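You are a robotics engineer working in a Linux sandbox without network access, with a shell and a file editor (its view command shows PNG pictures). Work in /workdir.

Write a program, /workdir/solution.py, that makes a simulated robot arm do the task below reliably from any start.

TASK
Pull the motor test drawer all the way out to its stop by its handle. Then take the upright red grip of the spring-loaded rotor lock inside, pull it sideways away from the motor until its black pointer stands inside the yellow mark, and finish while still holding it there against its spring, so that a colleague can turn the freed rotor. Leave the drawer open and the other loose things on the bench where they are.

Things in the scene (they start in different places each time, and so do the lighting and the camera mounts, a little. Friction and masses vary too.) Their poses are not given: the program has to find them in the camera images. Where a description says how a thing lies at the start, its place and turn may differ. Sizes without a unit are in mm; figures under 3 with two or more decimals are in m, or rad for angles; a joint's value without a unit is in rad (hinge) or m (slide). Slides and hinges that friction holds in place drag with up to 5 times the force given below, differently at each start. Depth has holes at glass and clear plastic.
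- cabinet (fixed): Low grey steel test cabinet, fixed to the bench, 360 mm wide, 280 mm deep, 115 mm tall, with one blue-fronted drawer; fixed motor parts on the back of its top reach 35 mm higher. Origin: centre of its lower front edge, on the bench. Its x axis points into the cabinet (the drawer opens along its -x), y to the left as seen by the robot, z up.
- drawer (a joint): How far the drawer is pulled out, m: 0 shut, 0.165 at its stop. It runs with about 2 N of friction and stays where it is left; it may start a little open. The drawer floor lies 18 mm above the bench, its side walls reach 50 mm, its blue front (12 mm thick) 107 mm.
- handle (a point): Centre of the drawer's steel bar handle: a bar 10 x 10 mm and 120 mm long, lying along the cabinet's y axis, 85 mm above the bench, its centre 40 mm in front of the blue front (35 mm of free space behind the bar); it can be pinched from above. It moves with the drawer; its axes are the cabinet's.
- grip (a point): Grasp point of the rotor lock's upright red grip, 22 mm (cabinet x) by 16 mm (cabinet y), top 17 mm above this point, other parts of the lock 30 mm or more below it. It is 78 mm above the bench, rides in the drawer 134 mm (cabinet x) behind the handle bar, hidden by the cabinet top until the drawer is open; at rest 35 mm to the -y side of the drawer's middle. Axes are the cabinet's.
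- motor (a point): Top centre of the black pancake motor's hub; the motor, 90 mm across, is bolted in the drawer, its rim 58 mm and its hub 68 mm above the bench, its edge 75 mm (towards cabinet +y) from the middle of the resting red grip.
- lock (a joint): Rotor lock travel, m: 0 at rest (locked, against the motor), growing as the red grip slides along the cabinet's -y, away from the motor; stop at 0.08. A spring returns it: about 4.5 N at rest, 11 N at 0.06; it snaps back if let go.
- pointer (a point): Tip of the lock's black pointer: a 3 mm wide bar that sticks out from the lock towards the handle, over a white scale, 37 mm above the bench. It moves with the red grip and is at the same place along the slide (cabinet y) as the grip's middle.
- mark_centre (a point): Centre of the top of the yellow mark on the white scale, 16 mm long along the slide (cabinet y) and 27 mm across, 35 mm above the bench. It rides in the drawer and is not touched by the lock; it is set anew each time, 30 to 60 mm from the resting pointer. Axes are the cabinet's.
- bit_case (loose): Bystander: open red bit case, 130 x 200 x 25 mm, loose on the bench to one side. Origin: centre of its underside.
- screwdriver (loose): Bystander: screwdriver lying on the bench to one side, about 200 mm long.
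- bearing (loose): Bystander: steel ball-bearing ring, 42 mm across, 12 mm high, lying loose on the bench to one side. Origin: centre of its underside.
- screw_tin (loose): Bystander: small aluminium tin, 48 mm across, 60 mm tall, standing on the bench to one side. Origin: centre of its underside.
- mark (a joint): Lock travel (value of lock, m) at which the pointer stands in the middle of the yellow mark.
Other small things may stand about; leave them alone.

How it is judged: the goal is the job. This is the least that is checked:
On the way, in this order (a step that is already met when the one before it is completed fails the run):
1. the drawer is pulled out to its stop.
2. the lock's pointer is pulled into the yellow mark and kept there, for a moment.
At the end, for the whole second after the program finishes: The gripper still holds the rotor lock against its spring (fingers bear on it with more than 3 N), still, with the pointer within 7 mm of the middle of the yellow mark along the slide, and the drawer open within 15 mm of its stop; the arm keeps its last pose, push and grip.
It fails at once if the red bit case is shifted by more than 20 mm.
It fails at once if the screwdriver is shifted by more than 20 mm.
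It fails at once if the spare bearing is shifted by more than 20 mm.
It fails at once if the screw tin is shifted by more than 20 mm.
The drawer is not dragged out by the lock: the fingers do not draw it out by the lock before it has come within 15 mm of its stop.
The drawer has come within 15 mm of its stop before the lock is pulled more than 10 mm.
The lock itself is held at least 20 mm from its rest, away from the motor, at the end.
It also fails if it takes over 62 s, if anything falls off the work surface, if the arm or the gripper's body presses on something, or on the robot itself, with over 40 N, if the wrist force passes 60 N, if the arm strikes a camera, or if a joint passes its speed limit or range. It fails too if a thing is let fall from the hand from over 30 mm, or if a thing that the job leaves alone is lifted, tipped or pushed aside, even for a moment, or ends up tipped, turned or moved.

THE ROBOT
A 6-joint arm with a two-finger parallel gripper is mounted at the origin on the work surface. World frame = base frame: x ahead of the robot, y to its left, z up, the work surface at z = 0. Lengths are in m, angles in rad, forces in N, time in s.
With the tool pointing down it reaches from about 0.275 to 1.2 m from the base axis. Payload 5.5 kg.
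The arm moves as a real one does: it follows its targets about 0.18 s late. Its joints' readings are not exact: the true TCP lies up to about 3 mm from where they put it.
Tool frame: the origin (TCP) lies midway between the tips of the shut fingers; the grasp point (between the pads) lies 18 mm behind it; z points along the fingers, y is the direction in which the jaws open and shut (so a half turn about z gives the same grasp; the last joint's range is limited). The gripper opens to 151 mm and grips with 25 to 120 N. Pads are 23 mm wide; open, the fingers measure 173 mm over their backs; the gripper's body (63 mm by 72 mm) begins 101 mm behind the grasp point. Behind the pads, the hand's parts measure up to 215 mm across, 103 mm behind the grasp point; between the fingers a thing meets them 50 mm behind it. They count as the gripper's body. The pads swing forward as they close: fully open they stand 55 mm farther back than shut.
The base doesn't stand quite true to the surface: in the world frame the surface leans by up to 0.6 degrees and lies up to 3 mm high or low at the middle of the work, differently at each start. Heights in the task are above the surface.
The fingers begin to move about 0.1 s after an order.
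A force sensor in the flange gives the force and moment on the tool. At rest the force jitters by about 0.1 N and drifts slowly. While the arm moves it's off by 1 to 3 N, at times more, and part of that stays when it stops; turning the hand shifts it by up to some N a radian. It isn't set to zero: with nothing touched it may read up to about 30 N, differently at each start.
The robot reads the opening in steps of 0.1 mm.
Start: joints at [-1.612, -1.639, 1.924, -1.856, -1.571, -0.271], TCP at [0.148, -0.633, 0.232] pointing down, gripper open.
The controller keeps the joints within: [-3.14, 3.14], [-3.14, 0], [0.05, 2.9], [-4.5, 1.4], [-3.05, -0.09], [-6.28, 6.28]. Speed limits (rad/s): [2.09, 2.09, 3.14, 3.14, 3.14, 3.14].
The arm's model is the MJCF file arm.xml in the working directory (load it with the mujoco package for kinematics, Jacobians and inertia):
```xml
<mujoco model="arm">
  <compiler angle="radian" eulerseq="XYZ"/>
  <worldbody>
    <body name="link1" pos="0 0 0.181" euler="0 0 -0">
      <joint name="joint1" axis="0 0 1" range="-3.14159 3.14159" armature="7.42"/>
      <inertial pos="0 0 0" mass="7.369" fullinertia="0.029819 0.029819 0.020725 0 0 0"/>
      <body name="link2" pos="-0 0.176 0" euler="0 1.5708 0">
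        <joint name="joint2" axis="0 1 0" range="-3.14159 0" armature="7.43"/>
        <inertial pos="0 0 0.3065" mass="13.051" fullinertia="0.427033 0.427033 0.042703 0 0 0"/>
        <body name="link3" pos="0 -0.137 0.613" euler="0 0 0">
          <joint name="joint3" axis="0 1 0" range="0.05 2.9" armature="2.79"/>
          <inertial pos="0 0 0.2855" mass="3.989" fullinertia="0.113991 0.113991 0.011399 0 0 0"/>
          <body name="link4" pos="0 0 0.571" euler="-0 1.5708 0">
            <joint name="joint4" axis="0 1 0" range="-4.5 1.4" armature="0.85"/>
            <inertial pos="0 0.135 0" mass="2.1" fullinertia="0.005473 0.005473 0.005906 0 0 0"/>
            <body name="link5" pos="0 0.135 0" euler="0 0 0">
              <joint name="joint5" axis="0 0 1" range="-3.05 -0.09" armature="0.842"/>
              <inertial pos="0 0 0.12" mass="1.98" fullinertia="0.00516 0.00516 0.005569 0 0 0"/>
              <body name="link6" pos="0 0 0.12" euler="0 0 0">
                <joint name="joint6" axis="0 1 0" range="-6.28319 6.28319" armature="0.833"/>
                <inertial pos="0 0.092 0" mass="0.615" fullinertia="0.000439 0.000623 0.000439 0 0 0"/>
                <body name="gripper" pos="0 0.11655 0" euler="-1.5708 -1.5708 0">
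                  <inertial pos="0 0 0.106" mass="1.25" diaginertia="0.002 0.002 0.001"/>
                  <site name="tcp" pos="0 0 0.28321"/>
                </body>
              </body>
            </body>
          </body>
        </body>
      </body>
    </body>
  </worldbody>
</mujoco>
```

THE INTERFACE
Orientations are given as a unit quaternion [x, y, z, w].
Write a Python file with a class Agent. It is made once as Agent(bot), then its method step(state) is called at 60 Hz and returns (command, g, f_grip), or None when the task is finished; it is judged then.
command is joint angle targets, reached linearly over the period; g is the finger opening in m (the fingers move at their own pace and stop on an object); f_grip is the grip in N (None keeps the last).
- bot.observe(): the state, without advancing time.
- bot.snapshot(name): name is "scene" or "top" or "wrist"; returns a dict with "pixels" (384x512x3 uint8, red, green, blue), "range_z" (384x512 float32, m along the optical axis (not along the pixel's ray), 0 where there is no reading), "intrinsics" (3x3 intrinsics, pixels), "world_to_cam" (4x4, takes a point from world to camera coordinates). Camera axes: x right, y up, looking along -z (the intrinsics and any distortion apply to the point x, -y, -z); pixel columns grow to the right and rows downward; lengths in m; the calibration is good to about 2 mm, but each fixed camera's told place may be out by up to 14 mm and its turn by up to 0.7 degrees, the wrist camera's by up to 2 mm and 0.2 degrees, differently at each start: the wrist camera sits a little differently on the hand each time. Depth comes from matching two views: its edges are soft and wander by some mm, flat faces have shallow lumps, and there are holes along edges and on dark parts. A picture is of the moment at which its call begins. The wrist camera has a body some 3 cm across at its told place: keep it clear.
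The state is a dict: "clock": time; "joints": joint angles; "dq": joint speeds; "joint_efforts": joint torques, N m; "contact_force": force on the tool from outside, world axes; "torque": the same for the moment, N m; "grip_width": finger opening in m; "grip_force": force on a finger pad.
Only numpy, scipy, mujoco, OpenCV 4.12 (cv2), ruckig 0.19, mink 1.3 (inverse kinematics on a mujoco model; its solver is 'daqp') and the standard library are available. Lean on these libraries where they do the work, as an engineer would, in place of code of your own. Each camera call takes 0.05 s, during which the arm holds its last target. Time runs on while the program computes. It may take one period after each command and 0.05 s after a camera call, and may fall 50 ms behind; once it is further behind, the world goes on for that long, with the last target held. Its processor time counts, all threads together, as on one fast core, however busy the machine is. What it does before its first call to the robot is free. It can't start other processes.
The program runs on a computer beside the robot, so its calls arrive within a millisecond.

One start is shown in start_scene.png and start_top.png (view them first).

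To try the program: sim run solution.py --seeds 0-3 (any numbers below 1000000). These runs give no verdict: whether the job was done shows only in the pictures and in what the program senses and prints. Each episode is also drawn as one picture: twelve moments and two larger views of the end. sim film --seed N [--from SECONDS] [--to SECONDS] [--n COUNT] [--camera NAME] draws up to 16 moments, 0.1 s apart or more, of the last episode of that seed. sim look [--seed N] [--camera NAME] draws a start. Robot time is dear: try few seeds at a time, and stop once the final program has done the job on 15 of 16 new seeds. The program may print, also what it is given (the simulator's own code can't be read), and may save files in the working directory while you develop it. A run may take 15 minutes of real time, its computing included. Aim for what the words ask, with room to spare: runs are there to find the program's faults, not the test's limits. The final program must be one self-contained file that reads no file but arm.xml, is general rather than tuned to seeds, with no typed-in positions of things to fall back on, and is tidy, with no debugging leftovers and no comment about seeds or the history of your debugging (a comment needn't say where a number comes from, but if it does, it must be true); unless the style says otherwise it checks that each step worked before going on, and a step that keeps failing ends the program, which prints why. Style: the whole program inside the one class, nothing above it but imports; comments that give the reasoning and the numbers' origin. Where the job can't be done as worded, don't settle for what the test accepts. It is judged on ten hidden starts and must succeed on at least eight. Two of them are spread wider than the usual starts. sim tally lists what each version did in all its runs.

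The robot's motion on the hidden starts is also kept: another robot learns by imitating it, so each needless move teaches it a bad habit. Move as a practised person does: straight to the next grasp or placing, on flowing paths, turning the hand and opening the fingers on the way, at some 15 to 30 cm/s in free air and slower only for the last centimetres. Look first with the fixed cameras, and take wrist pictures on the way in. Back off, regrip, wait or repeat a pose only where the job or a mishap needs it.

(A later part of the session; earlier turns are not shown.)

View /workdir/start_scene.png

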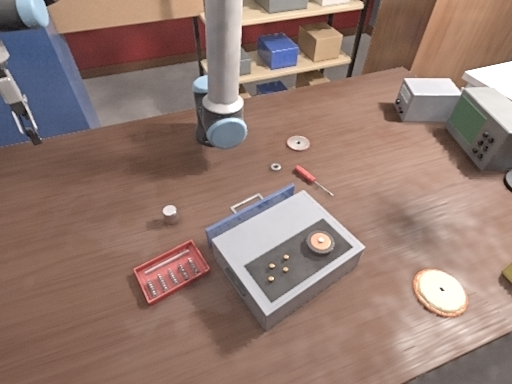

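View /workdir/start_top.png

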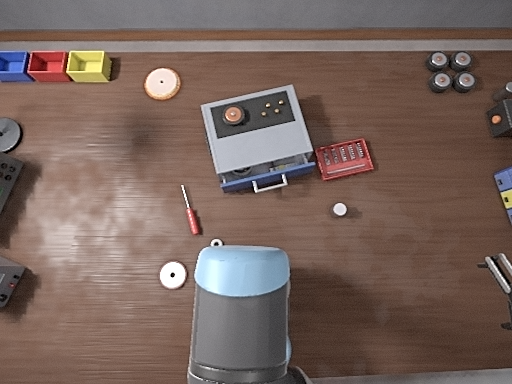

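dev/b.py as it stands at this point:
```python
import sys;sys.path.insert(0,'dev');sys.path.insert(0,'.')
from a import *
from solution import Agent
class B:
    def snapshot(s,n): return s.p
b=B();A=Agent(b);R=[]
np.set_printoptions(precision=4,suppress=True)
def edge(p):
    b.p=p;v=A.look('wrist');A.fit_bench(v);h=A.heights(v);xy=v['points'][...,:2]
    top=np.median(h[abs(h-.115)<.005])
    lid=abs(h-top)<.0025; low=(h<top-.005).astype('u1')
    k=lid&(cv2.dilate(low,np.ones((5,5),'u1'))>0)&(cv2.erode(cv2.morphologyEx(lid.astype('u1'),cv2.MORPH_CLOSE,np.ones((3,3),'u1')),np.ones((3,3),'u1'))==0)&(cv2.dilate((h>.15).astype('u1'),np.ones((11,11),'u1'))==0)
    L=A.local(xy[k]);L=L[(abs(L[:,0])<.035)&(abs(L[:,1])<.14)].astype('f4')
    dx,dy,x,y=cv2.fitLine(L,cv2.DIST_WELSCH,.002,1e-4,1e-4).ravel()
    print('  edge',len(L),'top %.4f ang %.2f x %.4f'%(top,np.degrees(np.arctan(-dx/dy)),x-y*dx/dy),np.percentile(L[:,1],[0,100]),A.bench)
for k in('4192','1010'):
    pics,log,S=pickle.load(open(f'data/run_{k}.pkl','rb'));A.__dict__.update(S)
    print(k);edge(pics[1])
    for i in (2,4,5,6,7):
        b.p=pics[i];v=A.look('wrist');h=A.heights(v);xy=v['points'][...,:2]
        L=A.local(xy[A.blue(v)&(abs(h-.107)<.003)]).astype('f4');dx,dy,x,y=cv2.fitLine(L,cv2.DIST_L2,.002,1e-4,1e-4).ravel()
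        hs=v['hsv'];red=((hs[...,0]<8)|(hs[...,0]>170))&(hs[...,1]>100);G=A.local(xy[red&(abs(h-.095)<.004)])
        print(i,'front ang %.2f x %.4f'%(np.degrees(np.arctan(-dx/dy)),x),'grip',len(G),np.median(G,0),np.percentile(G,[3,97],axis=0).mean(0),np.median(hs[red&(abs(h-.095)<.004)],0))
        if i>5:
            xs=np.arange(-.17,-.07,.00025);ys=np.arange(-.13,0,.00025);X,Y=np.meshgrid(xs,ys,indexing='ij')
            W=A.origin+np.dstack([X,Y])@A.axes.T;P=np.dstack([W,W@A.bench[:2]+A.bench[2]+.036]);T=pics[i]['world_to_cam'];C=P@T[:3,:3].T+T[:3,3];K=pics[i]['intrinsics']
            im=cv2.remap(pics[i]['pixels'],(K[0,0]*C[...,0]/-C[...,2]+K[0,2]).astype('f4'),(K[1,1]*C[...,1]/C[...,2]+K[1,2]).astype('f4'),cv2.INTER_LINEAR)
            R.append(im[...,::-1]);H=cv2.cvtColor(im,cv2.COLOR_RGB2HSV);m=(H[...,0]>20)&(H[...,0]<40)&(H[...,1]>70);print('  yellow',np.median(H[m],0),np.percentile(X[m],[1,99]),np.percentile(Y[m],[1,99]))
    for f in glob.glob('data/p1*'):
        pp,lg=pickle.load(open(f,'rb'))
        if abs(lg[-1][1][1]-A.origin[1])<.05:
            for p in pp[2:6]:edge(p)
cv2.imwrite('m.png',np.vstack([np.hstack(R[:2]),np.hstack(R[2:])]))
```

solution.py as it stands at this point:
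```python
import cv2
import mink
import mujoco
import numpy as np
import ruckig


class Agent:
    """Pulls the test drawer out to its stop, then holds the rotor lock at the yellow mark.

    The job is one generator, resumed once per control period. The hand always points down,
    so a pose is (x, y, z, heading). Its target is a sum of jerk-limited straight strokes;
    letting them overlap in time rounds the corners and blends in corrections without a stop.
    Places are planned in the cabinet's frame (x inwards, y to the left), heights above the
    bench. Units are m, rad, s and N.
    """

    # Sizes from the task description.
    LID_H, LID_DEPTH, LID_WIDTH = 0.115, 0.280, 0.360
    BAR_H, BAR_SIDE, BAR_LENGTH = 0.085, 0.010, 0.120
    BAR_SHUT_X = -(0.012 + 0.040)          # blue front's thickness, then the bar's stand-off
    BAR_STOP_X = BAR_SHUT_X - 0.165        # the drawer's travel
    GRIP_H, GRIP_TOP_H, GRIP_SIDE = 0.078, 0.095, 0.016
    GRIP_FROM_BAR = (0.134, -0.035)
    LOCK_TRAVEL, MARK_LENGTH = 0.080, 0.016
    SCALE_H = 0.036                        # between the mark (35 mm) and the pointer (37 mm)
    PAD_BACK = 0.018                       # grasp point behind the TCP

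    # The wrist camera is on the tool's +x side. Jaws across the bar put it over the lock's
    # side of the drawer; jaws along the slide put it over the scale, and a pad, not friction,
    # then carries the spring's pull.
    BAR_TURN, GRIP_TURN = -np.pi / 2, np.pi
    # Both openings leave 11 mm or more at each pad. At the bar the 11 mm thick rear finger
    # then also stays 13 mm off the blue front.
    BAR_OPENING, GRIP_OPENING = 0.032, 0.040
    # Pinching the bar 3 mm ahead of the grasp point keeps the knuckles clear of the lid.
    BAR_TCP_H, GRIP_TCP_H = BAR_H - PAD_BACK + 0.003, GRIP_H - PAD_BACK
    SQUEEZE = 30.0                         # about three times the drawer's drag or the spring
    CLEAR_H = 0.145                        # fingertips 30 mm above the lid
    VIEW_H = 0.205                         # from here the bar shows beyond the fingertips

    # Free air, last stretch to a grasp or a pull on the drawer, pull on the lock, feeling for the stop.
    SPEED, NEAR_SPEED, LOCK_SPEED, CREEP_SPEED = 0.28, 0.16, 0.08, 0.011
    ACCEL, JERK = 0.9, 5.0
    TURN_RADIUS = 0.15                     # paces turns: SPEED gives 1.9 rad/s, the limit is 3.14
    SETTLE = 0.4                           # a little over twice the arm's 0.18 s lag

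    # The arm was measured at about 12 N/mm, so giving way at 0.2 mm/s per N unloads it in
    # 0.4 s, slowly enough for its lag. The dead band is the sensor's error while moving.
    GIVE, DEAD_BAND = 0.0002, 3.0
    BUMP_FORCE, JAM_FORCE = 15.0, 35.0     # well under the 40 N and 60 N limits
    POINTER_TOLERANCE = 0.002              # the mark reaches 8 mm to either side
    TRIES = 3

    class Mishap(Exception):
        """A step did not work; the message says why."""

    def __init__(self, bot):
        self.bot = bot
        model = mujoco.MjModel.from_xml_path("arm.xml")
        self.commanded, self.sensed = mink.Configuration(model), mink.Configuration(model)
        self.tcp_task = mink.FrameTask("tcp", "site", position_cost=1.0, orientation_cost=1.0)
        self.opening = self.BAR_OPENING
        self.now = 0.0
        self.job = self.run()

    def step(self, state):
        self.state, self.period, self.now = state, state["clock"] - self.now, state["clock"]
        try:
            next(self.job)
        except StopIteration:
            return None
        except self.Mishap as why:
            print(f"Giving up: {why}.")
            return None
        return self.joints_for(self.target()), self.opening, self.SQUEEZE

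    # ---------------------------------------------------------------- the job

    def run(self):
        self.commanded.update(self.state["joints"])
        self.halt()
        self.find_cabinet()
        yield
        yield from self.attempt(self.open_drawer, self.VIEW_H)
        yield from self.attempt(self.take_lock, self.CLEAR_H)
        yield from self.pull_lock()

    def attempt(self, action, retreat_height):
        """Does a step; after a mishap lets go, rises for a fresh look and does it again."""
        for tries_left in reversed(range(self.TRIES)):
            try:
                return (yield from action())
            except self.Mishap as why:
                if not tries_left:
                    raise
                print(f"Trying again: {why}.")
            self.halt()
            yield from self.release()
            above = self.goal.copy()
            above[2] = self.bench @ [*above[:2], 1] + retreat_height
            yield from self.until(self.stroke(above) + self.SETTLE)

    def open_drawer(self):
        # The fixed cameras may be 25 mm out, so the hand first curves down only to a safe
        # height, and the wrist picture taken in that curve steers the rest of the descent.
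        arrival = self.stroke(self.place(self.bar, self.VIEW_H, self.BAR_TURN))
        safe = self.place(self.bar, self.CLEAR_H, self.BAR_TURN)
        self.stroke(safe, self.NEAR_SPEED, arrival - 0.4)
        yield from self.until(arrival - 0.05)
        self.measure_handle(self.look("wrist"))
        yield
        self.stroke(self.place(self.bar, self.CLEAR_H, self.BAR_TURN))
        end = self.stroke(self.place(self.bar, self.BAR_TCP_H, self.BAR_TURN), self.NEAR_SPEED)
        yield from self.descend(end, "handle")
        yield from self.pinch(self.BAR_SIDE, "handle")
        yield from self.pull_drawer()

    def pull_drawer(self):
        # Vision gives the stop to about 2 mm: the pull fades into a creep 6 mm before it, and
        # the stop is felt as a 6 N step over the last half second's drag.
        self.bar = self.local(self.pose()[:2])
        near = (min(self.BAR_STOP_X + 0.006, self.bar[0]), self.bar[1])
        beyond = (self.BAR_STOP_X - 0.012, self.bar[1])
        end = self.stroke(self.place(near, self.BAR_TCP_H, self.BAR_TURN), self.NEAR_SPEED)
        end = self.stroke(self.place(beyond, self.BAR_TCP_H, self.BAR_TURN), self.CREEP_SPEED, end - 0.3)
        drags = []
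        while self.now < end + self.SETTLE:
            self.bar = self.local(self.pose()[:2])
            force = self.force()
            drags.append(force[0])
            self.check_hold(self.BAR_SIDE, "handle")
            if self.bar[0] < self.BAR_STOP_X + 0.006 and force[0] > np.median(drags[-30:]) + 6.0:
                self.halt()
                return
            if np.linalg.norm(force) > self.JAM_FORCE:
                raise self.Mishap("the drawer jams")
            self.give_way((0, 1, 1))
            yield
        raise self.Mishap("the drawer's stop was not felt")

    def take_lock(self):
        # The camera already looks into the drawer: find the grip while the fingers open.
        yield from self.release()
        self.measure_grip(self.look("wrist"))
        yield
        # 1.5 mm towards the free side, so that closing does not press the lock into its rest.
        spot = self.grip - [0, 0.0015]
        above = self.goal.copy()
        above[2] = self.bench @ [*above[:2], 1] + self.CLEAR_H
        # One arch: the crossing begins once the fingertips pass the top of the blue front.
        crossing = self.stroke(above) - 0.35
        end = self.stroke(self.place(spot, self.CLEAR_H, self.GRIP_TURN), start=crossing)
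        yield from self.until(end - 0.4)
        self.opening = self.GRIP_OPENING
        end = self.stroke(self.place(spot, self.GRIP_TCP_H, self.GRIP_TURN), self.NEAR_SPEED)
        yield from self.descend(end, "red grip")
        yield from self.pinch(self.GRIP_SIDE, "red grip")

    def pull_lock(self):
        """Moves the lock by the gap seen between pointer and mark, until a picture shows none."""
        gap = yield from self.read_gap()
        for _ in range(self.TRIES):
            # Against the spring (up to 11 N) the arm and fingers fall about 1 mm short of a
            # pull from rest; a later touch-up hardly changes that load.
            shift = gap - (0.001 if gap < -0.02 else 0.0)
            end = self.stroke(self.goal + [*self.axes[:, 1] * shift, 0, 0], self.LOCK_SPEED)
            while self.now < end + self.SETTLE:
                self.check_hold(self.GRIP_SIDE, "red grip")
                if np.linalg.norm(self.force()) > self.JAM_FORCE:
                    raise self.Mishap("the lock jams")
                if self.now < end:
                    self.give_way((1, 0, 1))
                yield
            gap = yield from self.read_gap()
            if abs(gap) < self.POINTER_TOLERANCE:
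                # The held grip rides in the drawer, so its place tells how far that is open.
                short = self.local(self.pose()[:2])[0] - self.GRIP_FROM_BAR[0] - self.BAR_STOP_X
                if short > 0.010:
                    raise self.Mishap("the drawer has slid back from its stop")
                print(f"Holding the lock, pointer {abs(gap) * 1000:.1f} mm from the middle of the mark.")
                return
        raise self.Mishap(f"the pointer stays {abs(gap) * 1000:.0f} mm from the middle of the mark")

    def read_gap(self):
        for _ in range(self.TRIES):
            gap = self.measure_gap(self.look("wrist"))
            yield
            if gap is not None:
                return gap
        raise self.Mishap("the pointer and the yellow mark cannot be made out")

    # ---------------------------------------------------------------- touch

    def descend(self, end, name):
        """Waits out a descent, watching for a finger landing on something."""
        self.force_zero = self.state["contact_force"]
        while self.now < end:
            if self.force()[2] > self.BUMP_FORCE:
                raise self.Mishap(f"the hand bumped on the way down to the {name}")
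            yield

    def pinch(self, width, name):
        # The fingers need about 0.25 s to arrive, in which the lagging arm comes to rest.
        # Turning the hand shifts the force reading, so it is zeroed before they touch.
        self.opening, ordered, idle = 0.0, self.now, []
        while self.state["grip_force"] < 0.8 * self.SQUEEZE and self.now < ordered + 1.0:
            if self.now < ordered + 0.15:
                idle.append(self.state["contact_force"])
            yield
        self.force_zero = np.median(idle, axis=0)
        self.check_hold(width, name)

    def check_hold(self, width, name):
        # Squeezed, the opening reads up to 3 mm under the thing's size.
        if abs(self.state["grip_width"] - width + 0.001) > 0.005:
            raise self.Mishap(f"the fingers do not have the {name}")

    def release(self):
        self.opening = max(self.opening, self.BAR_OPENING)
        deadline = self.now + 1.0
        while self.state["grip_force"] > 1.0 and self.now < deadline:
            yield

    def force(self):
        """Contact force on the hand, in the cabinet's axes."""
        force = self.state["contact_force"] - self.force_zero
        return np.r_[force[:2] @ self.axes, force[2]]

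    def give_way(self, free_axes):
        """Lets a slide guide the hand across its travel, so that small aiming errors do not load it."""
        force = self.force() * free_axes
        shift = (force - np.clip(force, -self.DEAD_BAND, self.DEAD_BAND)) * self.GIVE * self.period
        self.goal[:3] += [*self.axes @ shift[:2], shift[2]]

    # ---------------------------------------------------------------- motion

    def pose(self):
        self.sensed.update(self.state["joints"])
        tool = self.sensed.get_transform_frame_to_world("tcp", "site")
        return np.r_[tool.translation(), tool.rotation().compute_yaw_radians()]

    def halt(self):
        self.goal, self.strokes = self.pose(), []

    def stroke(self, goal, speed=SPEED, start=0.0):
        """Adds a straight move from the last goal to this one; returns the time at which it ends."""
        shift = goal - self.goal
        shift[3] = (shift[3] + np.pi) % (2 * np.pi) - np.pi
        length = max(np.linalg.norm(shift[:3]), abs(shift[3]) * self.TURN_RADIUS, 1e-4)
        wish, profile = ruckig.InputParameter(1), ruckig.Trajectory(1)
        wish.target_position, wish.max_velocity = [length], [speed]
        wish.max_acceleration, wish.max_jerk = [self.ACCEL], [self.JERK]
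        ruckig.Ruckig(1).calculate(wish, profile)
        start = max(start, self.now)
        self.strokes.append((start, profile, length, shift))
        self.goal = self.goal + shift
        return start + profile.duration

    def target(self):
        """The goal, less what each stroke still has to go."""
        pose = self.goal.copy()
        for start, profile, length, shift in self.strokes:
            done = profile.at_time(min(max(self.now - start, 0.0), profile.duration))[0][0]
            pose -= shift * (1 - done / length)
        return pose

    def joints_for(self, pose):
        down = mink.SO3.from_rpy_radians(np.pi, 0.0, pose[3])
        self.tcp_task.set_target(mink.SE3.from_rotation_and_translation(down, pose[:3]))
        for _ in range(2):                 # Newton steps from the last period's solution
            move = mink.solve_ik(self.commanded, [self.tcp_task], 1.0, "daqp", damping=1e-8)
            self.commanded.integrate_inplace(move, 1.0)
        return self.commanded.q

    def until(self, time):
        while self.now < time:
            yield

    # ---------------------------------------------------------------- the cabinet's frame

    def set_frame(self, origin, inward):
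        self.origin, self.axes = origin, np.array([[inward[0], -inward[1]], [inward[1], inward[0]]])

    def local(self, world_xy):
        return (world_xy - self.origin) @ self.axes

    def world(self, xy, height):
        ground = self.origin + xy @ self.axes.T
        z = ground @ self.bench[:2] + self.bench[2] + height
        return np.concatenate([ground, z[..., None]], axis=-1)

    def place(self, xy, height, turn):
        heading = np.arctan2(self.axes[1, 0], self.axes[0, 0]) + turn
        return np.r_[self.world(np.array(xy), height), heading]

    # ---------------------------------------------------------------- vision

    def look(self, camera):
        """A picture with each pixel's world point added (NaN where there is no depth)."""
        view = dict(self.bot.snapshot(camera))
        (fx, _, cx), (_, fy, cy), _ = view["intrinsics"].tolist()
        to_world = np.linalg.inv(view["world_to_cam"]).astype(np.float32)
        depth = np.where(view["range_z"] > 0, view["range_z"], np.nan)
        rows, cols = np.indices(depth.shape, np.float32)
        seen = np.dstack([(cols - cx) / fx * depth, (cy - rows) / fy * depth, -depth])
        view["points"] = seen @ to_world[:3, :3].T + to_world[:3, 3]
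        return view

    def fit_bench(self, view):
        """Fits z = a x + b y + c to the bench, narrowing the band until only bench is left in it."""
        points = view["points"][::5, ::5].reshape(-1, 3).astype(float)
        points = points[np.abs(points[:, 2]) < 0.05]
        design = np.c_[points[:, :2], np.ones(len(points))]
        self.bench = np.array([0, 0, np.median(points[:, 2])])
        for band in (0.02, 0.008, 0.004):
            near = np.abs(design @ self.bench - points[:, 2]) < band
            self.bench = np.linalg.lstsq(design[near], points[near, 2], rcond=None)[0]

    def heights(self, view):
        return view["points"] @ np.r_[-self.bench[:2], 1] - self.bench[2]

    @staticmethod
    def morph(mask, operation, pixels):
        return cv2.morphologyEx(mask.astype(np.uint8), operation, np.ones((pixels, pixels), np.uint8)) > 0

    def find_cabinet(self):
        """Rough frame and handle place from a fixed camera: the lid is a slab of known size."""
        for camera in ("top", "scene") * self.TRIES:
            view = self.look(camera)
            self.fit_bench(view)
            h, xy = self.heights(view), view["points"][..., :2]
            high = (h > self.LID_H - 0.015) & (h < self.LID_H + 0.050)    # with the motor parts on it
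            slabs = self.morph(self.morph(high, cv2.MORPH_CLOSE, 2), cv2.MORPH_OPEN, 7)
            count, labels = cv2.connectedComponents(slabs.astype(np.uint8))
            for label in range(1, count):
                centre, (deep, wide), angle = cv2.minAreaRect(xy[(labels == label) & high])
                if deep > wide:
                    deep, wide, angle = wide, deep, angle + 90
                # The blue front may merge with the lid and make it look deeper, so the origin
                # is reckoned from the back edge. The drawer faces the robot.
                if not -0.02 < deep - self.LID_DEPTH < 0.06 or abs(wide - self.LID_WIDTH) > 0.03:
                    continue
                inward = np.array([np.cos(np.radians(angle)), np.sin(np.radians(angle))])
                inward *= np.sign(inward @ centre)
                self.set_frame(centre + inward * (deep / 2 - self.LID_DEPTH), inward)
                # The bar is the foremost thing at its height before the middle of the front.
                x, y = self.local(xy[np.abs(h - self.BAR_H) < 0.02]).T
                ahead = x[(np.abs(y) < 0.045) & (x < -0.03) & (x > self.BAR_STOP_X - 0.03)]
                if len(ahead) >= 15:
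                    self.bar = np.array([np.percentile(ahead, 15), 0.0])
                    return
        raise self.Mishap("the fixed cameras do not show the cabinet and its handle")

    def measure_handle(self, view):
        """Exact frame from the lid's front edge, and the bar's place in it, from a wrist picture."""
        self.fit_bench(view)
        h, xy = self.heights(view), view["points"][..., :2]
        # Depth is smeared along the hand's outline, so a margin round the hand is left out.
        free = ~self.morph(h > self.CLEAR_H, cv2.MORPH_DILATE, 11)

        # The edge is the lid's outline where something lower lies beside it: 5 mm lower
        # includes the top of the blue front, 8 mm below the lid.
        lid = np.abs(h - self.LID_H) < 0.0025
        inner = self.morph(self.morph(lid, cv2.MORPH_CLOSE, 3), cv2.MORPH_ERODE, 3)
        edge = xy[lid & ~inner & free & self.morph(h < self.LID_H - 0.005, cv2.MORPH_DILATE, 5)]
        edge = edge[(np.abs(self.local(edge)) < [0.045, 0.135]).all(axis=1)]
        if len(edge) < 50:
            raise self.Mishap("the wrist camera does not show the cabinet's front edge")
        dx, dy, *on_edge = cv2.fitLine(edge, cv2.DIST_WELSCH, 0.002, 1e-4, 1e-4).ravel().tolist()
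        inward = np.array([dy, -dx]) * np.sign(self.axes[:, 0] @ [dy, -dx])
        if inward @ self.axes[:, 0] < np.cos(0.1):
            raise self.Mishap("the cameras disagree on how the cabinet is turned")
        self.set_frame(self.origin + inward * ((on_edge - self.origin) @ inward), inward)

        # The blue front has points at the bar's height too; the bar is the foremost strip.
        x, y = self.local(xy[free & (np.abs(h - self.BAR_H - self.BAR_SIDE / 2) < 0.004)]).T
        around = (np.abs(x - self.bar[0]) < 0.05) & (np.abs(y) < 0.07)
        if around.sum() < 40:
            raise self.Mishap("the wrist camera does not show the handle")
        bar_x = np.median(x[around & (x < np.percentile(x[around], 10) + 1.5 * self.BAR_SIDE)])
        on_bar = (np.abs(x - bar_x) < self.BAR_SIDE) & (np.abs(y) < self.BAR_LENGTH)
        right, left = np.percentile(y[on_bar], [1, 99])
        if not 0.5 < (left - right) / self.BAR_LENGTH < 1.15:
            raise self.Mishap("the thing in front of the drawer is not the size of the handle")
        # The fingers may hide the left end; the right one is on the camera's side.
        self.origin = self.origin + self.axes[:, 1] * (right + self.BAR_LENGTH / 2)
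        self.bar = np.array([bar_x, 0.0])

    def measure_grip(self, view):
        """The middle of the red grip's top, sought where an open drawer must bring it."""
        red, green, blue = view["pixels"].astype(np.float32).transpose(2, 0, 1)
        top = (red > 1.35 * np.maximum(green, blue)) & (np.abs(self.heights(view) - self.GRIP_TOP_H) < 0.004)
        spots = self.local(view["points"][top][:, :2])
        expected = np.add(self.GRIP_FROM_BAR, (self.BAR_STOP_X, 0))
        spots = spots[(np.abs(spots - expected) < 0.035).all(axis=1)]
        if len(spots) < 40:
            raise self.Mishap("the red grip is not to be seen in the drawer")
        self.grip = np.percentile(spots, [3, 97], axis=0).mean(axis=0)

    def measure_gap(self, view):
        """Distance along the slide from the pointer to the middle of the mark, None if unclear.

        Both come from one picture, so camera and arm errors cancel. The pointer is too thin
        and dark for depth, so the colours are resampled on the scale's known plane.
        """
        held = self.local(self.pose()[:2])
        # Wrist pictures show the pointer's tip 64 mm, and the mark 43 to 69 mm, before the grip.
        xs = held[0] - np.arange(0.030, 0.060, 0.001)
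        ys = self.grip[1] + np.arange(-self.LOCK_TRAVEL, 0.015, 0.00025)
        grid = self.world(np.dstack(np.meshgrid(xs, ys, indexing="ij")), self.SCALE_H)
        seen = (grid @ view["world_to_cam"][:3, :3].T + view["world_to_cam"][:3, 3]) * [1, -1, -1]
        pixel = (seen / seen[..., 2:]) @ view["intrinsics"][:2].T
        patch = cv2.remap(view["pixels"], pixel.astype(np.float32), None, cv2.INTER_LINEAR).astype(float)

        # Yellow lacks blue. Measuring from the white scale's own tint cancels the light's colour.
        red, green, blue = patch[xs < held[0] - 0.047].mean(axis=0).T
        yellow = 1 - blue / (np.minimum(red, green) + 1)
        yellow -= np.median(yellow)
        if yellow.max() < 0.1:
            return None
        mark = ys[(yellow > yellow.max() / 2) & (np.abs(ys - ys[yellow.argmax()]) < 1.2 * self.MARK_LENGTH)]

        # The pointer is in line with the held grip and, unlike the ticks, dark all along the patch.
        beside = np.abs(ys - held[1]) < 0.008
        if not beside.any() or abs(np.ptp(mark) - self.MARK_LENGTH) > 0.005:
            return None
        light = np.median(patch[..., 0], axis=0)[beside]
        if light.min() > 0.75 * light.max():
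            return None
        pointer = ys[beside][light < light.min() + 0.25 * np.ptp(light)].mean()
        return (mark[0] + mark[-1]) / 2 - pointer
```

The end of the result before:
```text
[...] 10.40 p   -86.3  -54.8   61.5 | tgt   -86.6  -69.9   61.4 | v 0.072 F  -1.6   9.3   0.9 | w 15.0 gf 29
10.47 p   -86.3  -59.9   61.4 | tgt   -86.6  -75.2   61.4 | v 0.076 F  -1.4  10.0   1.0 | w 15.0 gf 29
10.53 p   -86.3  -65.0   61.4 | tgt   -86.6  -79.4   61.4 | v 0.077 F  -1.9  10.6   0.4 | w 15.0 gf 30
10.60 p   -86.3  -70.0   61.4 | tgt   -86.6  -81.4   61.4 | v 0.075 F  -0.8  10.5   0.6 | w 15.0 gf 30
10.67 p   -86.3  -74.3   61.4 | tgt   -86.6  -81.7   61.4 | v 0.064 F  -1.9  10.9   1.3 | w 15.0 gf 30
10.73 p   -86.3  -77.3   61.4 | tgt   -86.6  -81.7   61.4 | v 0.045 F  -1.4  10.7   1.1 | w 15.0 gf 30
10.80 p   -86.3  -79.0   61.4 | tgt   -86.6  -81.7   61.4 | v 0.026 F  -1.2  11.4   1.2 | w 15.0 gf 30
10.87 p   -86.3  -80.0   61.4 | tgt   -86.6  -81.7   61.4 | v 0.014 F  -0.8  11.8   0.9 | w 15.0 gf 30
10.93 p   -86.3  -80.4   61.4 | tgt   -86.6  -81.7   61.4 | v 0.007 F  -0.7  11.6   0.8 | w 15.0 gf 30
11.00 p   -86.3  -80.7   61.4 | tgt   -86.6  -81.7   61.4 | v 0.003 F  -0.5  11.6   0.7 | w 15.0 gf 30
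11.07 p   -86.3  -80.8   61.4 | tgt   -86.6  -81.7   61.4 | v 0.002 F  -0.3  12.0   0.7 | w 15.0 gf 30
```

```bash
cd /workdir; python - <<'E'
s=open('solution.py').read()
def r(a,b):
    global s
    assert s.count(a)==1,a
    s=s.replace(a,b)
r('''        yield from self.attempt(self.take_lock, self.CLEAR_H)
        yield from self.pull_lock()
''','''        yield from self.attempt(self.hold_lock, self.CLEAR_H)
''')
r('''            above = self.goal.copy()
            above[2] = self.bench @ [*above[:2], 1] + retreat_height
            yield from self.until(self.stroke(above) + self.SETTLE)
''','''            yield from self.until(self.rise(retreat_height) + self.SETTLE)
''')
r('''        self.stroke(self.place(self.bar, self.CLEAR_H, self.BAR_TURN))
        end = self.stroke(self.place(self.bar, self.BAR_TCP_H, self.BAR_TURN), self.NEAR_SPEED)
''','''        # The descent takes over 0.4 s to reach the blue front's top; by then the hand is lined up.
        lined_up = self.stroke(self.place(self.bar, self.CLEAR_H, self.BAR_TURN))
        grasp = self.place(self.bar, self.BAR_TCP_H, self.BAR_TURN)
        end = self.stroke(grasp, self.NEAR_SPEED, lined_up - 0.45)
''')
r("creep 6 mm before it","creep 5 mm before it")
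r("min(self.BAR_STOP_X + 0.006, self.bar[0])","min(self.BAR_STOP_X + 0.005, self.bar[0])")
r("def take_lock","def hold_lock")
r('''        # 1.5 mm towards the free side, so that closing does not press the lock into its rest.
        spot = self.grip - [0, 0.0015]
        above = self.goal.copy()
        above[2] = self.bench @ [*above[:2], 1] + self.CLEAR_H
''','''        # 1 mm towards the free side, so that closing does not press the lock into its rest.
        spot = self.grip - [0, 0.001]
''')
r("crossing = self.stroke(above) - 0.35","crossing = self.rise(self.CLEAR_H) - 0.35")
r('''        yield from self.pinch(self.GRIP_SIDE, "red grip")
''','''        yield from self.pinch(self.GRIP_SIDE, "red grip")
        yield from self.pull_lock()
''')
r('''fall about 1 mm short of a
            # pull from rest; a later touch-up hardly changes that load.
            shift = gap - (0.001 if''','''were measured to fall 1.7 mm
            # short of a pull from rest; a later touch-up hardly changes that load.
            shift = gap - (0.0017 if''')
r('''    def target(self):''','''    def rise(self, height):
        above = self.goal.copy()
        above[2] = self.bench @ [*above[:2], 1] + height
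        return self.stroke(above)

    def target(self):''')
r("(np.abs(x - self.bar[0]) < 0.05) &","(np.abs(x - self.bar[0]) < 0.07) &")
open('solution.py','w').write(s)
E
python - <<'E'
import sys,glob,pickle,time;sys.path.insert(0,'.')
from solution import *
class B:
    def snapshot(s,n): return s.p
b=B();a=Agent(b)
for k in('4192','1010','0317','3689'):
    pics,log,S=pickle.load(open(f'data/run_{k}.pkl','rb'))
    for gain in ([1,1,1],[.4,.4,.4],[1.4,1.4,1.4],[1.7,1.7,1.7],[1.15,1,.75],[.8,1,1.2]):
        def L(i):
            b.p=dict(pics[i]);b.p['pixels']=(b.p['pixels']*np.array(gain)+np.random.randn(384,512,3)*3).clip(0,255).astype('u1');return a.look('')
        a.__dict__.update(S);o=[]
        try:a.measure_grip(L(2));o.append((a.grip*1e3).round(1))
        except a.Mishap as e:o.append(e)
        for i in (3,4):
            a.state=[l[0] for l in log if l[0]['clock']==pics[i]['t']][0];g=a.measure_gap(L(i));o.append(g and round(float(g)*1e3,1))
        print(k,gain,*o)
    t=np.array([l[0]['clock'] for l in log]);print('gaps',np.diff(t)[np.diff(t)>.02].round(3))
q0=log[0][0]['joints']
for r in(.32,.29,.275,.26):
    a.commanded.update(q0)
    for u in np.linspace(0,1,100): q=a.joints_for(np.array([.148,-.633,.232,-1.34])*(1-u)+u*np.array([.5,0,.07,-1.57]))
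    for u in np.linspace(.5,r,100): q=a.joints_for(np.array([u,0,.07,-1.57]))
    a.state={'joints':q};print(r,q.round(2),a.pose().round(3))
E
```

```text
4192 [1, 1, 1] [-86.1 -35.8] -47.9 -0.8
4192 [0.4, 0.4, 0.4] [-86.1 -35.7] -48.1 -0.9
4192 [1.4, 1.4, 1.4] [-86.1 -35.7] -48.0 -0.6
4192 [1.7, 1.7, 1.7] [-86.8 -35.9] -48.1 -0.6
4192 [1.15, 1, 0.75] [-86.  -35.9] -48.1 -0.8
4192 [0.8, 1, 1.2] [-86.6 -35.6] -48.1 -0.5
gaps [0.067 0.067 0.067 0.067 0.067]
1010 [1, 1, 1] [-86.3 -37.2] -41.9 -0.3
1010 [0.4, 0.4, 0.4] [-86.3 -37.2] -41.9 -0.8
1010 [1.4, 1.4, 1.4] [-86.4 -37.2] -42.0 -0.6
1010 [1.7, 1.7, 1.7] [-86.9 -38.2] -42.0 -0.3
1010 [1.15, 1, 0.75] [-86.3 -37.3] -41.9 -0.5
1010 [0.8, 1, 1.2] [-86.9 -37.2] -41.9 -0.4
gaps [0.067 0.067 0.067 0.067 0.067]
0317 [1, 1, 1] [-85.5 -36.5] -54.9 -0.6
0317 [0.4, 0.4, 0.4] [-85.5 -36.5] -54.9 -0.6
0317 [1.4, 1.4, 1.4] [-85.8 -36.7] -55.8 -0.9
0317 [1.7, 1.7, 1.7] [-86.5 -37. ] -56.5 -1.6
0317 [1.15, 1, 0.75] [-85.5 -36.7] -54.9 -0.9
0317 [0.8, 1, 1.2] [-86.5 -36.5] -54.9 -0.7
gaps [0.067 0.067 0.067 0.067 0.067]
3689 [1, 1, 1] [-85.4 -36.1] -35.1 -1.0
3689 [0.4, 0.4, 0.4] [-85.4 -36.1] -34.8 -1.1
3689 [1.4, 1.4, 1.4] [-85.8 -37. ] -35.3 -1.3
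3689 [1.7, 1.7, 1.7] [-86.4 -36.8] -35.4 -1.9
3689 [1.15, 1, 0.75] [-85.4 -36.1] -35.1 -1.1
3689 [0.8, 1, 1.2] [-86.7 -36.9] -35.3 -1.1
gaps [0.067 0.067 0.067 0.067 0.067]
0.32 [-0.57 -2.27  2.59 -1.9  -1.57  1.  ] [ 0.32  0.    0.07 -1.57]
0.29 [-0.64 -2.38  2.62 -1.81 -1.57  0.93] [ 0.29  0.    0.07 -1.57]
0.275 [-0.69 -2.44  2.63 -1.76 -1.57  0.88] [ 0.275  0.     0.07  -1.57 ]
0.26 [-0.73 -2.5   2.64 -1.7  -1.57  0.84] [ 0.26  0.    0.07 -1.57]
```

```bash
cd /workdir; cat solution.py dev/wrap.py > dev/logged.py
cat dev/logged.py - > dev/fault_miss.py <<'E'
_L=Agent
class Agent(_L):
    n=0;m=0
    def measure_handle(s,v):
        super().measure_handle(v); s.n+=1
        if s.n==1: s.bar=s.bar-[.045,0]
    def measure_grip(s,v):
        super().measure_grip(v); s.m+=1
        if s.m==1: s.grip=s.grip+[.03,0]
E
cat dev/logged.py - > dev/fault_bump.py <<'E'
_L=Agent
class Agent(_L):
    n=0
    def measure_handle(s,v):
        super().measure_handle(v); s.n+=1
        if s.n==1: s.bar=s.bar-[.02,0]
E
sim run dev/fault_miss.py --seeds 4; sim run dev/fault_bump.py --seeds 5
```

```text
seed 4: ran (18.77 s)
  peaks (forces smoothed over 0.04 s; joint_speed as a share of its limit): {'wrist_N': 24.25, 'joint_speed': 0.57}
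  printed:
    coarse err [7.6 4.4] yaw -14.4 d 0.25 origin [ 0.688 -0.001] open 37.4
    Trying again: the fingers do not have the handle.
    coarse err [ 43.  -10.1] yaw -14.5 d -0.08 origin [ 0.688 -0.   ] open 38.3
    stop err [-0.6 -0.3] grip err [-1.5 -1.1]
    Trying again: the fingers do not have the red grip.
    stop err [-0.6 -0.3] grip err [-0.9  0.1]
    gap -48.1 F [-5.6  4.1 11.7] w 15.1
    gap 0.0 F [ 0.6 10.8  3.9] w 15.1
    Holding the lock, pointer 0.0 mm from the middle of the mark.
    log 9428
seed 4 drawn, picture: /workdir/pics/film_15_4.png
1 run
seed 5: stopped at 4.18 s: the force at the wrist passed 60 N (4.18 s)
  peaks (forces smoothed over 0.04 s; joint_speed as a share of its limit): {'wrist_N': 65.04, 'joint_speed': 0.34}
  printed:
    coarse err [ 2.4 -1. ] yaw -7.6 d 0.99 origin [0.563 0.058] open 11.3
    Trying again: the hand bumped on the way down to the handle.
seed 5 drawn, picture: /workdir/pics/film_16_5.png
1 run
```

```bash
cd /workdir; python - <<'E'
s=open('solution.py').read()
a='''        """Waits out a descent, watching for a finger landing on something."""
'''
assert a in s
s=s.replace(a,'''        """Waits out a descent, watching for a finger catching on something.

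        The arm's lag makes this too late for a square hit at full speed; against that the
        hand relies on the wrist camera's aim and the clearance at the pads.
        """
''')
open('solution.py','w').write(s)
E
sim run solution.py --seeds 100-107
```

```text
seed 100: ran (11.25 s)
  peaks (forces smoothed over 0.04 s; joint_speed as a share of its limit): {'wrist_N': 21.63, 'joint_speed': 0.58}
  printed:
    Holding the lock, pointer 0.1 mm from the middle of the mark.
seed 101: ran (11.38 s)
  peaks (forces smoothed over 0.04 s; joint_speed as a share of its limit): {'wrist_N': 21.32, 'joint_speed': 0.61}
  printed:
    Holding the lock, pointer 0.3 mm from the middle of the mark.
seed 102: ran (11.68 s)
  peaks (forces smoothed over 0.04 s; joint_speed as a share of its limit): {'wrist_N': 24.84, 'joint_speed': 0.61}
  printed:
    Holding the lock, pointer 0.4 mm from the middle of the mark.
seed 103: ran (11.47 s)
  peaks (forces smoothed over 0.04 s; joint_speed as a share of its limit): {'wrist_N': 21.63, 'joint_speed': 0.65}
  printed:
    Holding the lock, pointer 0.6 mm from the middle of the mark.
seed 104: ran (11.85 s)
  peaks (forces smoothed over 0.04 s; joint_speed as a share of its limit): {'wrist_N': 22.41, 'joint_speed': 0.57}
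  printed:
    Holding the lock, pointer 0.0 mm from the middle of the mark.
seed 105: ran (12.15 s)
  peaks (forces smoothed over 0.04 s; joint_speed as a share of its limit): {'wrist_N': 24.53, 'joint_speed': 0.57}
  printed:
    Holding the lock, pointer 0.0 mm from the middle of the mark.
seed 106: ran (11.42 s)
  peaks (forces smoothed over 0.04 s; joint_speed as a share of its limit): {'wrist_N': 23.6, 'joint_speed': 0.62}
  printed:
    Holding the lock, pointer 0.5 mm from the middle of the mark.
seed 107: ran (11.42 s)
  peaks (forces smoothed over 0.04 s; joint_speed as a share of its limit): {'wrist_N': 24.77, 'joint_speed': 0.62}
  printed:
    Holding the lock, pointer 0.3 mm from the middle of the mark.
seed 100 drawn, picture: /workdir/pics/film_24_100.png
seed 101 drawn, picture: /workdir/pics/film_24_101.png
seed 102 drawn, picture: /workdir/pics/film_24_102.png
seed 103 drawn, picture: /workdir/pics/film_24_103.png
seed 104 drawn, picture: /workdir/pics/film_24_104.png
seed 105 drawn, picture: /workdir/pics/film_24_105.png
seed 106 drawn, picture: /workdir/pics/film_24_106.png
seed 107 drawn, picture: /workdir/pics/film_24_107.png
8 run
```

```bash
cd /workdir; sim run solution.py --seeds 108-115 | grep -v drawn; python - <<'E'
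import cv2,glob,numpy as np
F=[cv2.imread(glob.glob(f'pics/film_*_{s}.png')[0]) for s in range(100,116)]
W=[cv2.resize(f[675:,:600],(480,360),interpolation=cv2.INTER_AREA) for f in F]
cv2.imwrite('m.png',np.vstack([np.hstack(W[i:i+4]) for i in range(0,16,4)]))
W=[np.hstack([f[:225,:300],f[450:675,900:]]) for f in F]+[np.zeros((225,600,3),'u1')]*2
cv2.imwrite('m2.png',np.vstack([np.hstack(W[i:i+3]) for i in range(0,18,3)]))
E
sim tally
```

View /workdir/m.png

View /workdir/m2.png

```text
seed 108: ran (11.43 s)
  peaks (forces smoothed over 0.04 s; joint_speed as a share of its limit): {'wrist_N': 22.56, 'joint_speed': 0.59}
  printed:
    Holding the lock, pointer 0.1 mm from the middle of the mark.
seed 109: ran (11.53 s)
  peaks (forces smoothed over 0.04 s; joint_speed as a share of its limit): {'wrist_N': 24.75, 'joint_speed': 0.59}
  printed:
    Holding the lock, pointer 0.4 mm from the middle of the mark.
seed 110: ran (11.85 s)
  peaks (forces smoothed over 0.04 s; joint_speed as a share of its limit): {'wrist_N': 24.84, 'joint_speed': 0.63}
  printed:
    Holding the lock, pointer 0.1 mm from the middle of the mark.
seed 111: ran (11.3 s)
  peaks (forces smoothed over 0.04 s; joint_speed as a share of its limit): {'wrist_N': 21.33, 'joint_speed': 0.64}
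  printed:
    Holding the lock, pointer 0.9 mm from the middle of the mark.
seed 112: ran (11.65 s)
  peaks (forces smoothed over 0.04 s; joint_speed as a share of its limit): {'wrist_N': 27.72, 'joint_speed': 0.54}
  printed:
    Holding the lock, pointer 0.8 mm from the middle of the mark.
seed 113: ran (11.5 s)
  peaks (forces smoothed over 0.04 s; joint_speed as a share of its limit): {'wrist_N': 21.87, 'joint_speed': 0.65}
  printed:
    Holding the lock, pointer 0.5 mm from the middle of the mark.
seed 114: ran (11.1 s)
  peaks (forces smoothed over 0.04 s; joint_speed as a share of its limit): {'wrist_N': 21.74, 'joint_speed': 0.63}
  printed:
    Holding the lock, pointer 0.4 mm from the middle of the mark.
seed 115: ran (11.33 s)
  peaks (forces smoothed over 0.04 s; joint_speed as a share of its limit): {'wrist_N': 22.08, 'joint_speed': 0.66}
  printed:
    Holding the lock, pointer 0.9 mm from the middle of the mark.
8 run
version 1, dev/dump.py: 6 runs, on seeds 0-5; peak wrist force 0 N, highest fall 0 mm, largest shift of a thing to be left alone 0 mm
version 2, dev/p1.py: 2 runs, on seeds 0-1; peak wrist force 2 N, highest fall 0 mm, largest shift of a thing to be left alone 0 mm
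version 3, dev/logged.py: 2 runs, on seeds 0-1; peak wrist force 34 N, highest fall 0 mm, largest shift of a thing to be left alone 0 mm
version 4, dev/logged.py: 4 runs, on seeds 0-3; peak wrist force 26 N, highest fall 0 mm, largest shift of a thing to be left alone 0 mm
version 5, dev/fault_miss.py: 1 runs, on seeds 4; peak wrist force 24 N, highest fall 0 mm, largest shift of a thing to be left alone 0 mm
version 6, dev/fault_bump.py: 1 runs, on seeds 5; peak wrist force 65 N, highest fall 0 mm, largest shift of a thing to be left alone 0 mm
version 7, solution.py as it stands: 16 runs, on seeds 100-115; peak wrist force 28 N, highest fall 0 mm, largest shift of a thing to be left alone 0 mm
```

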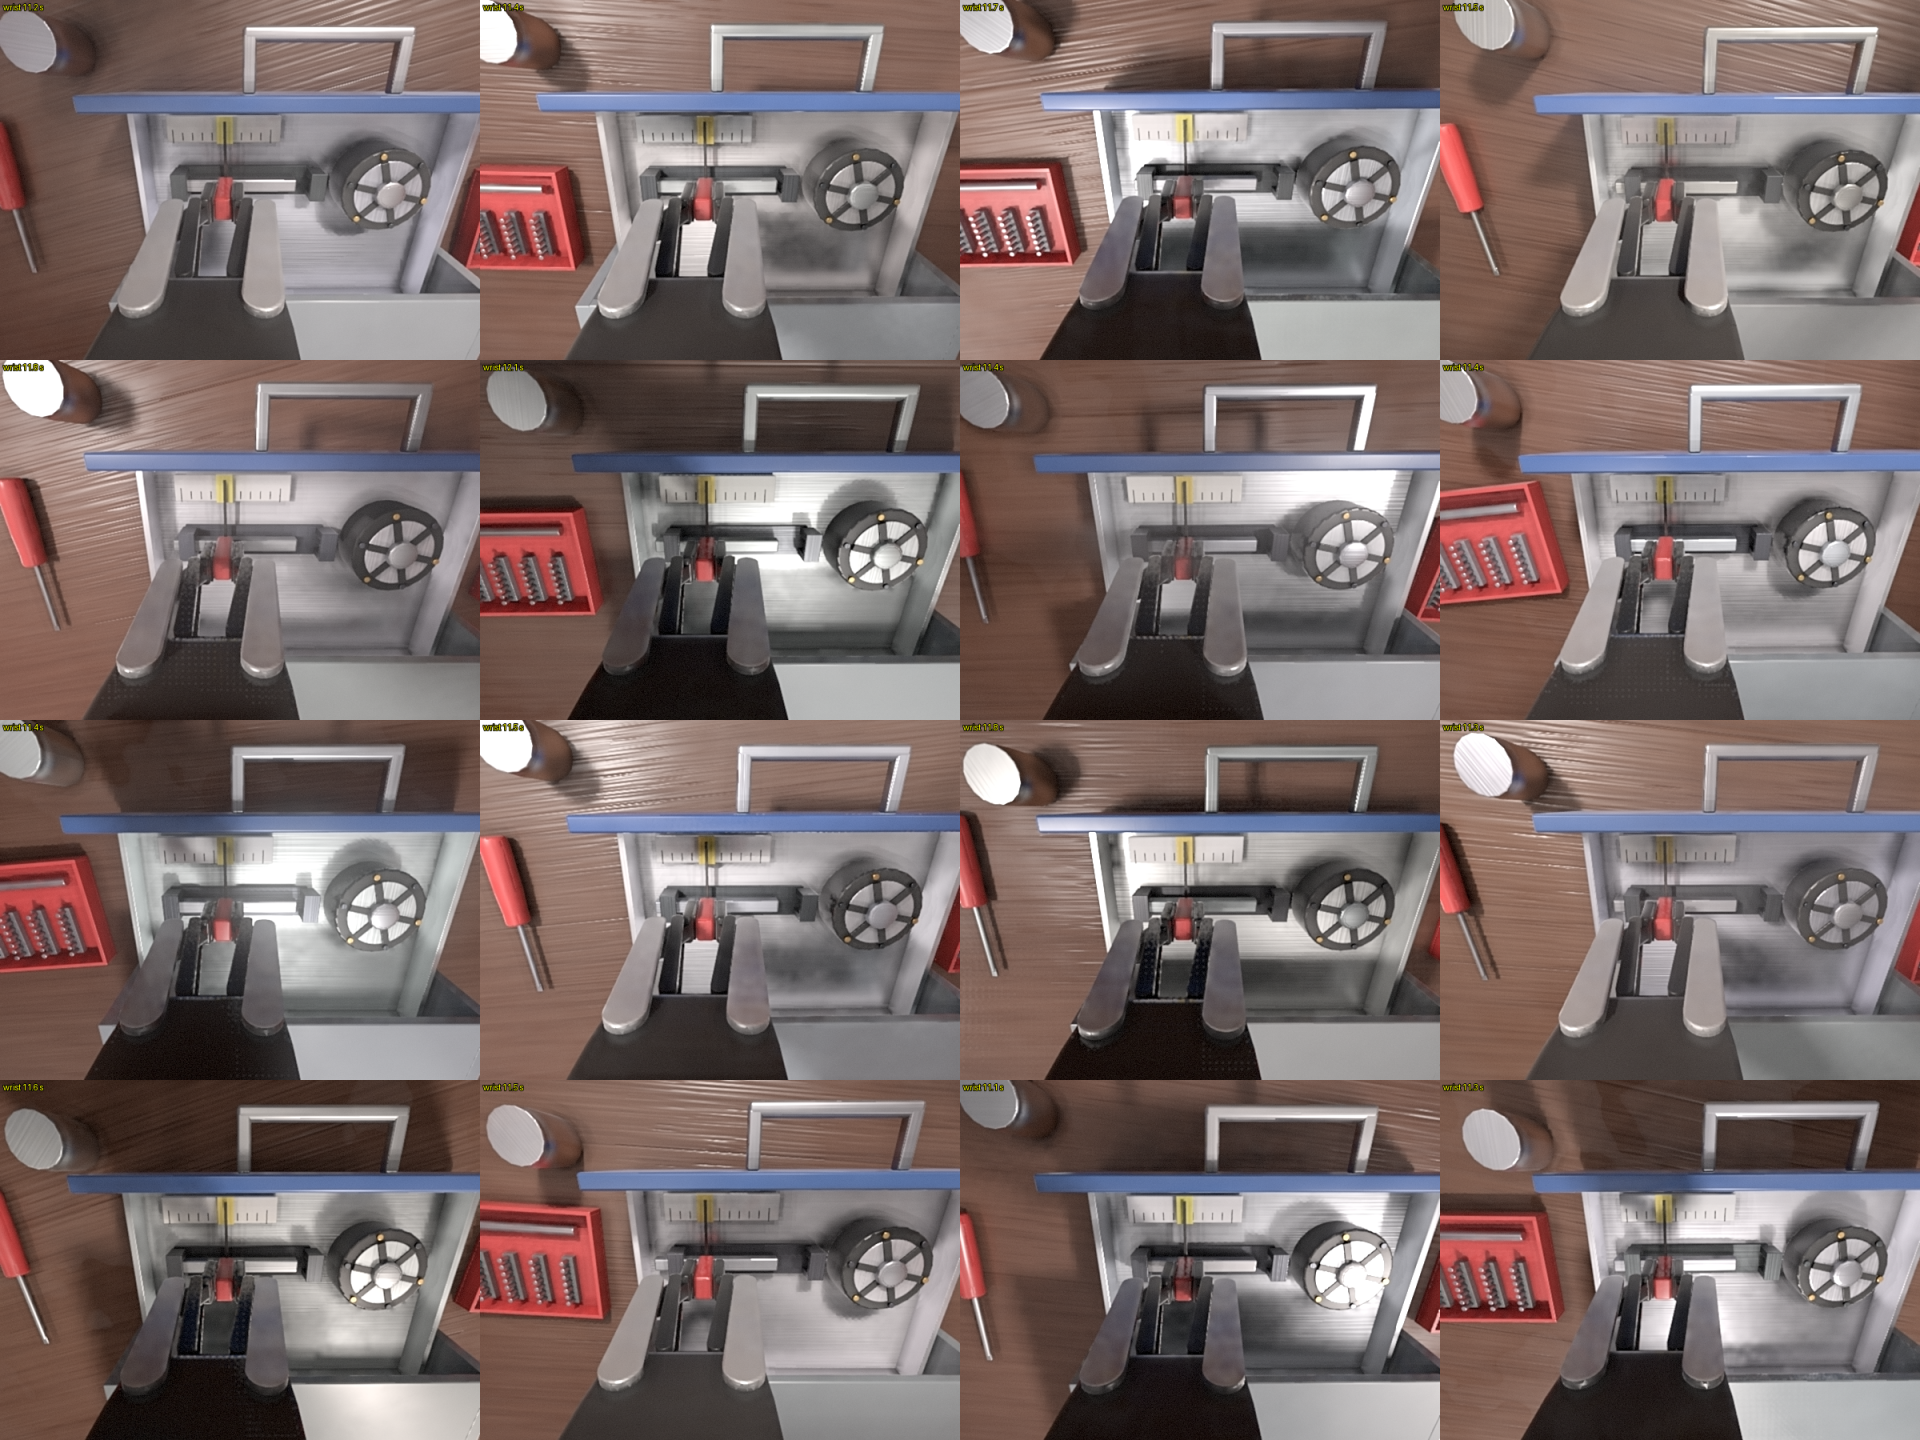

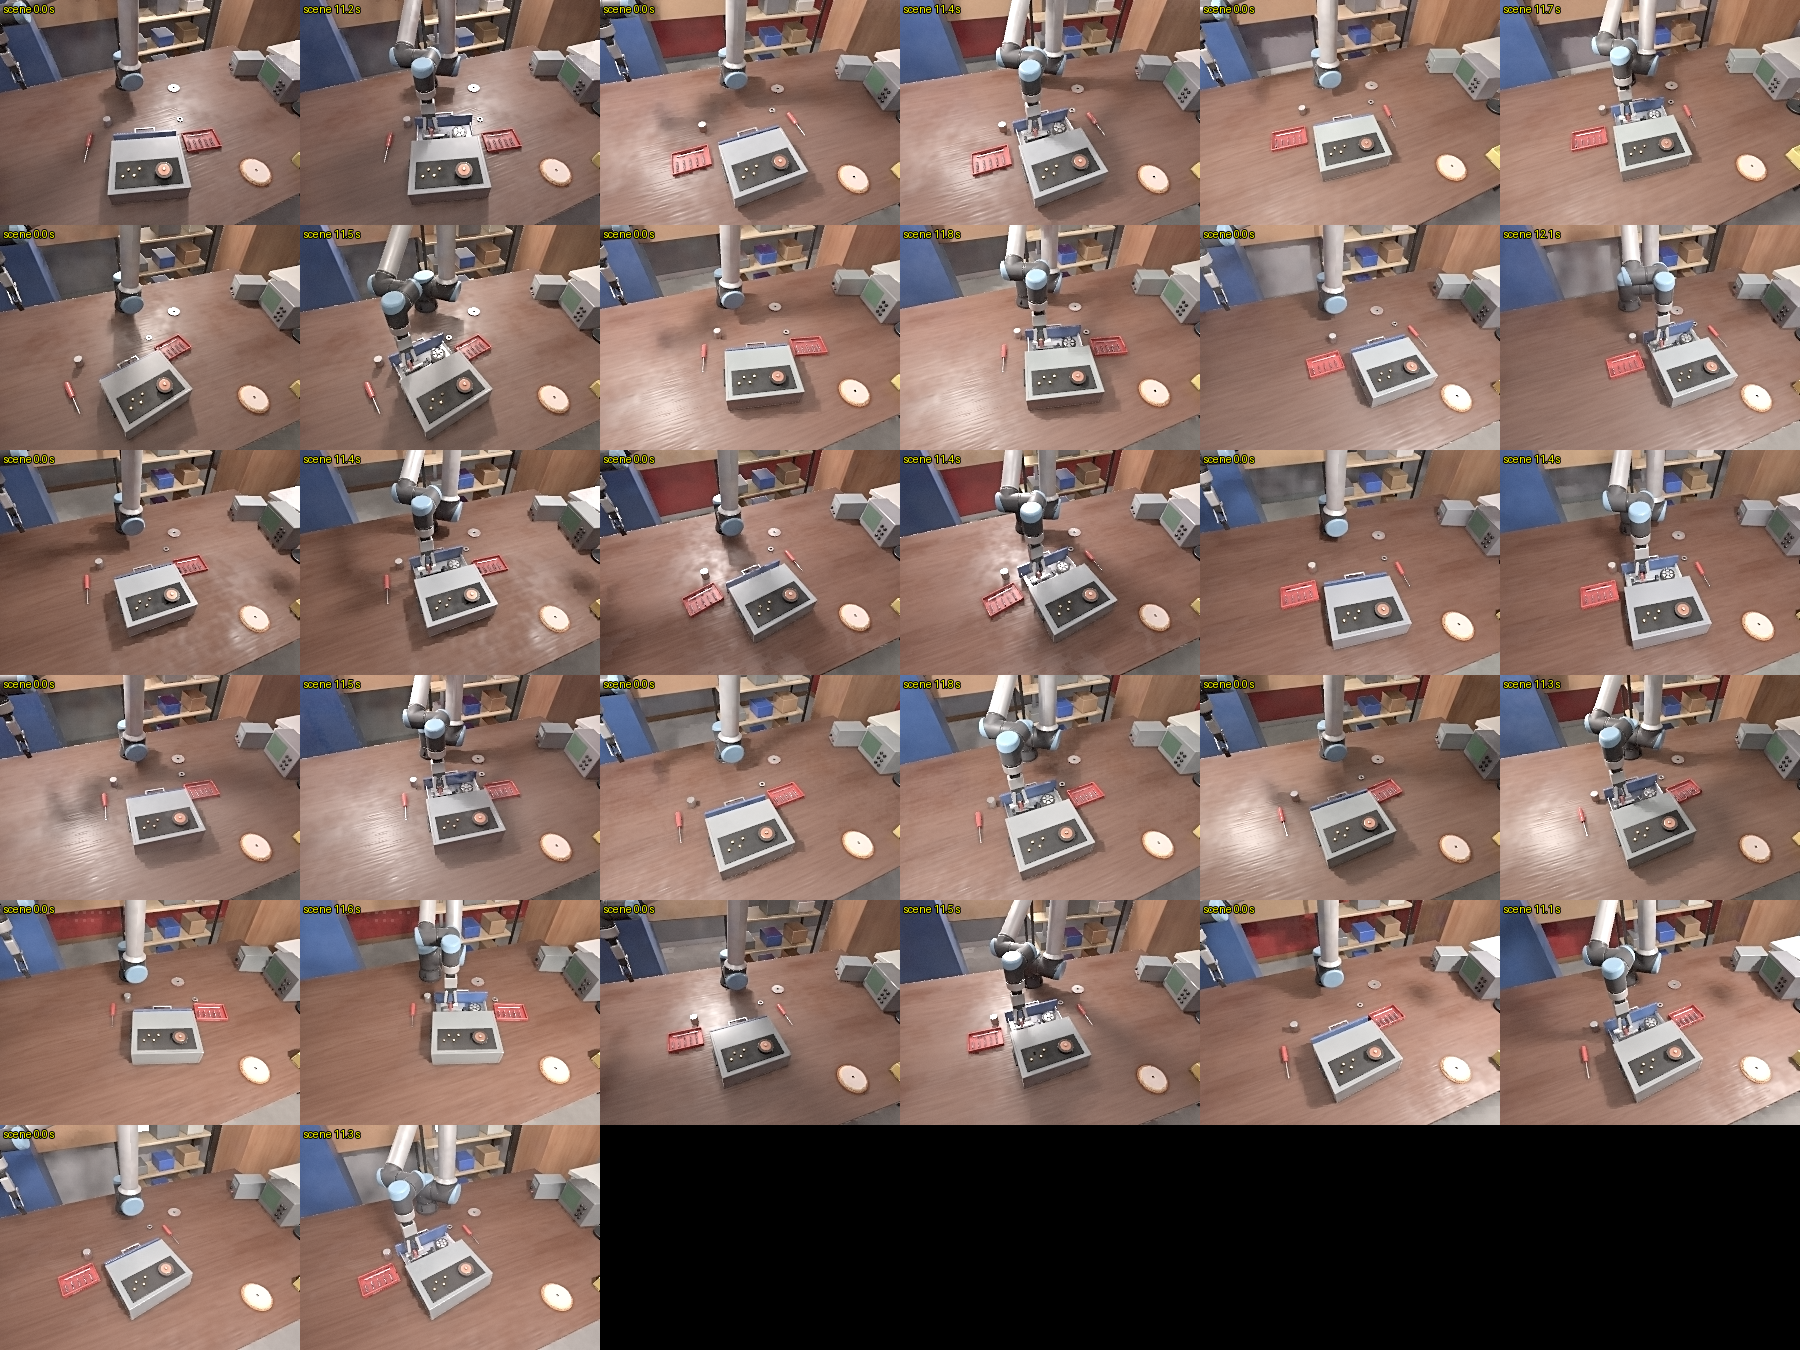

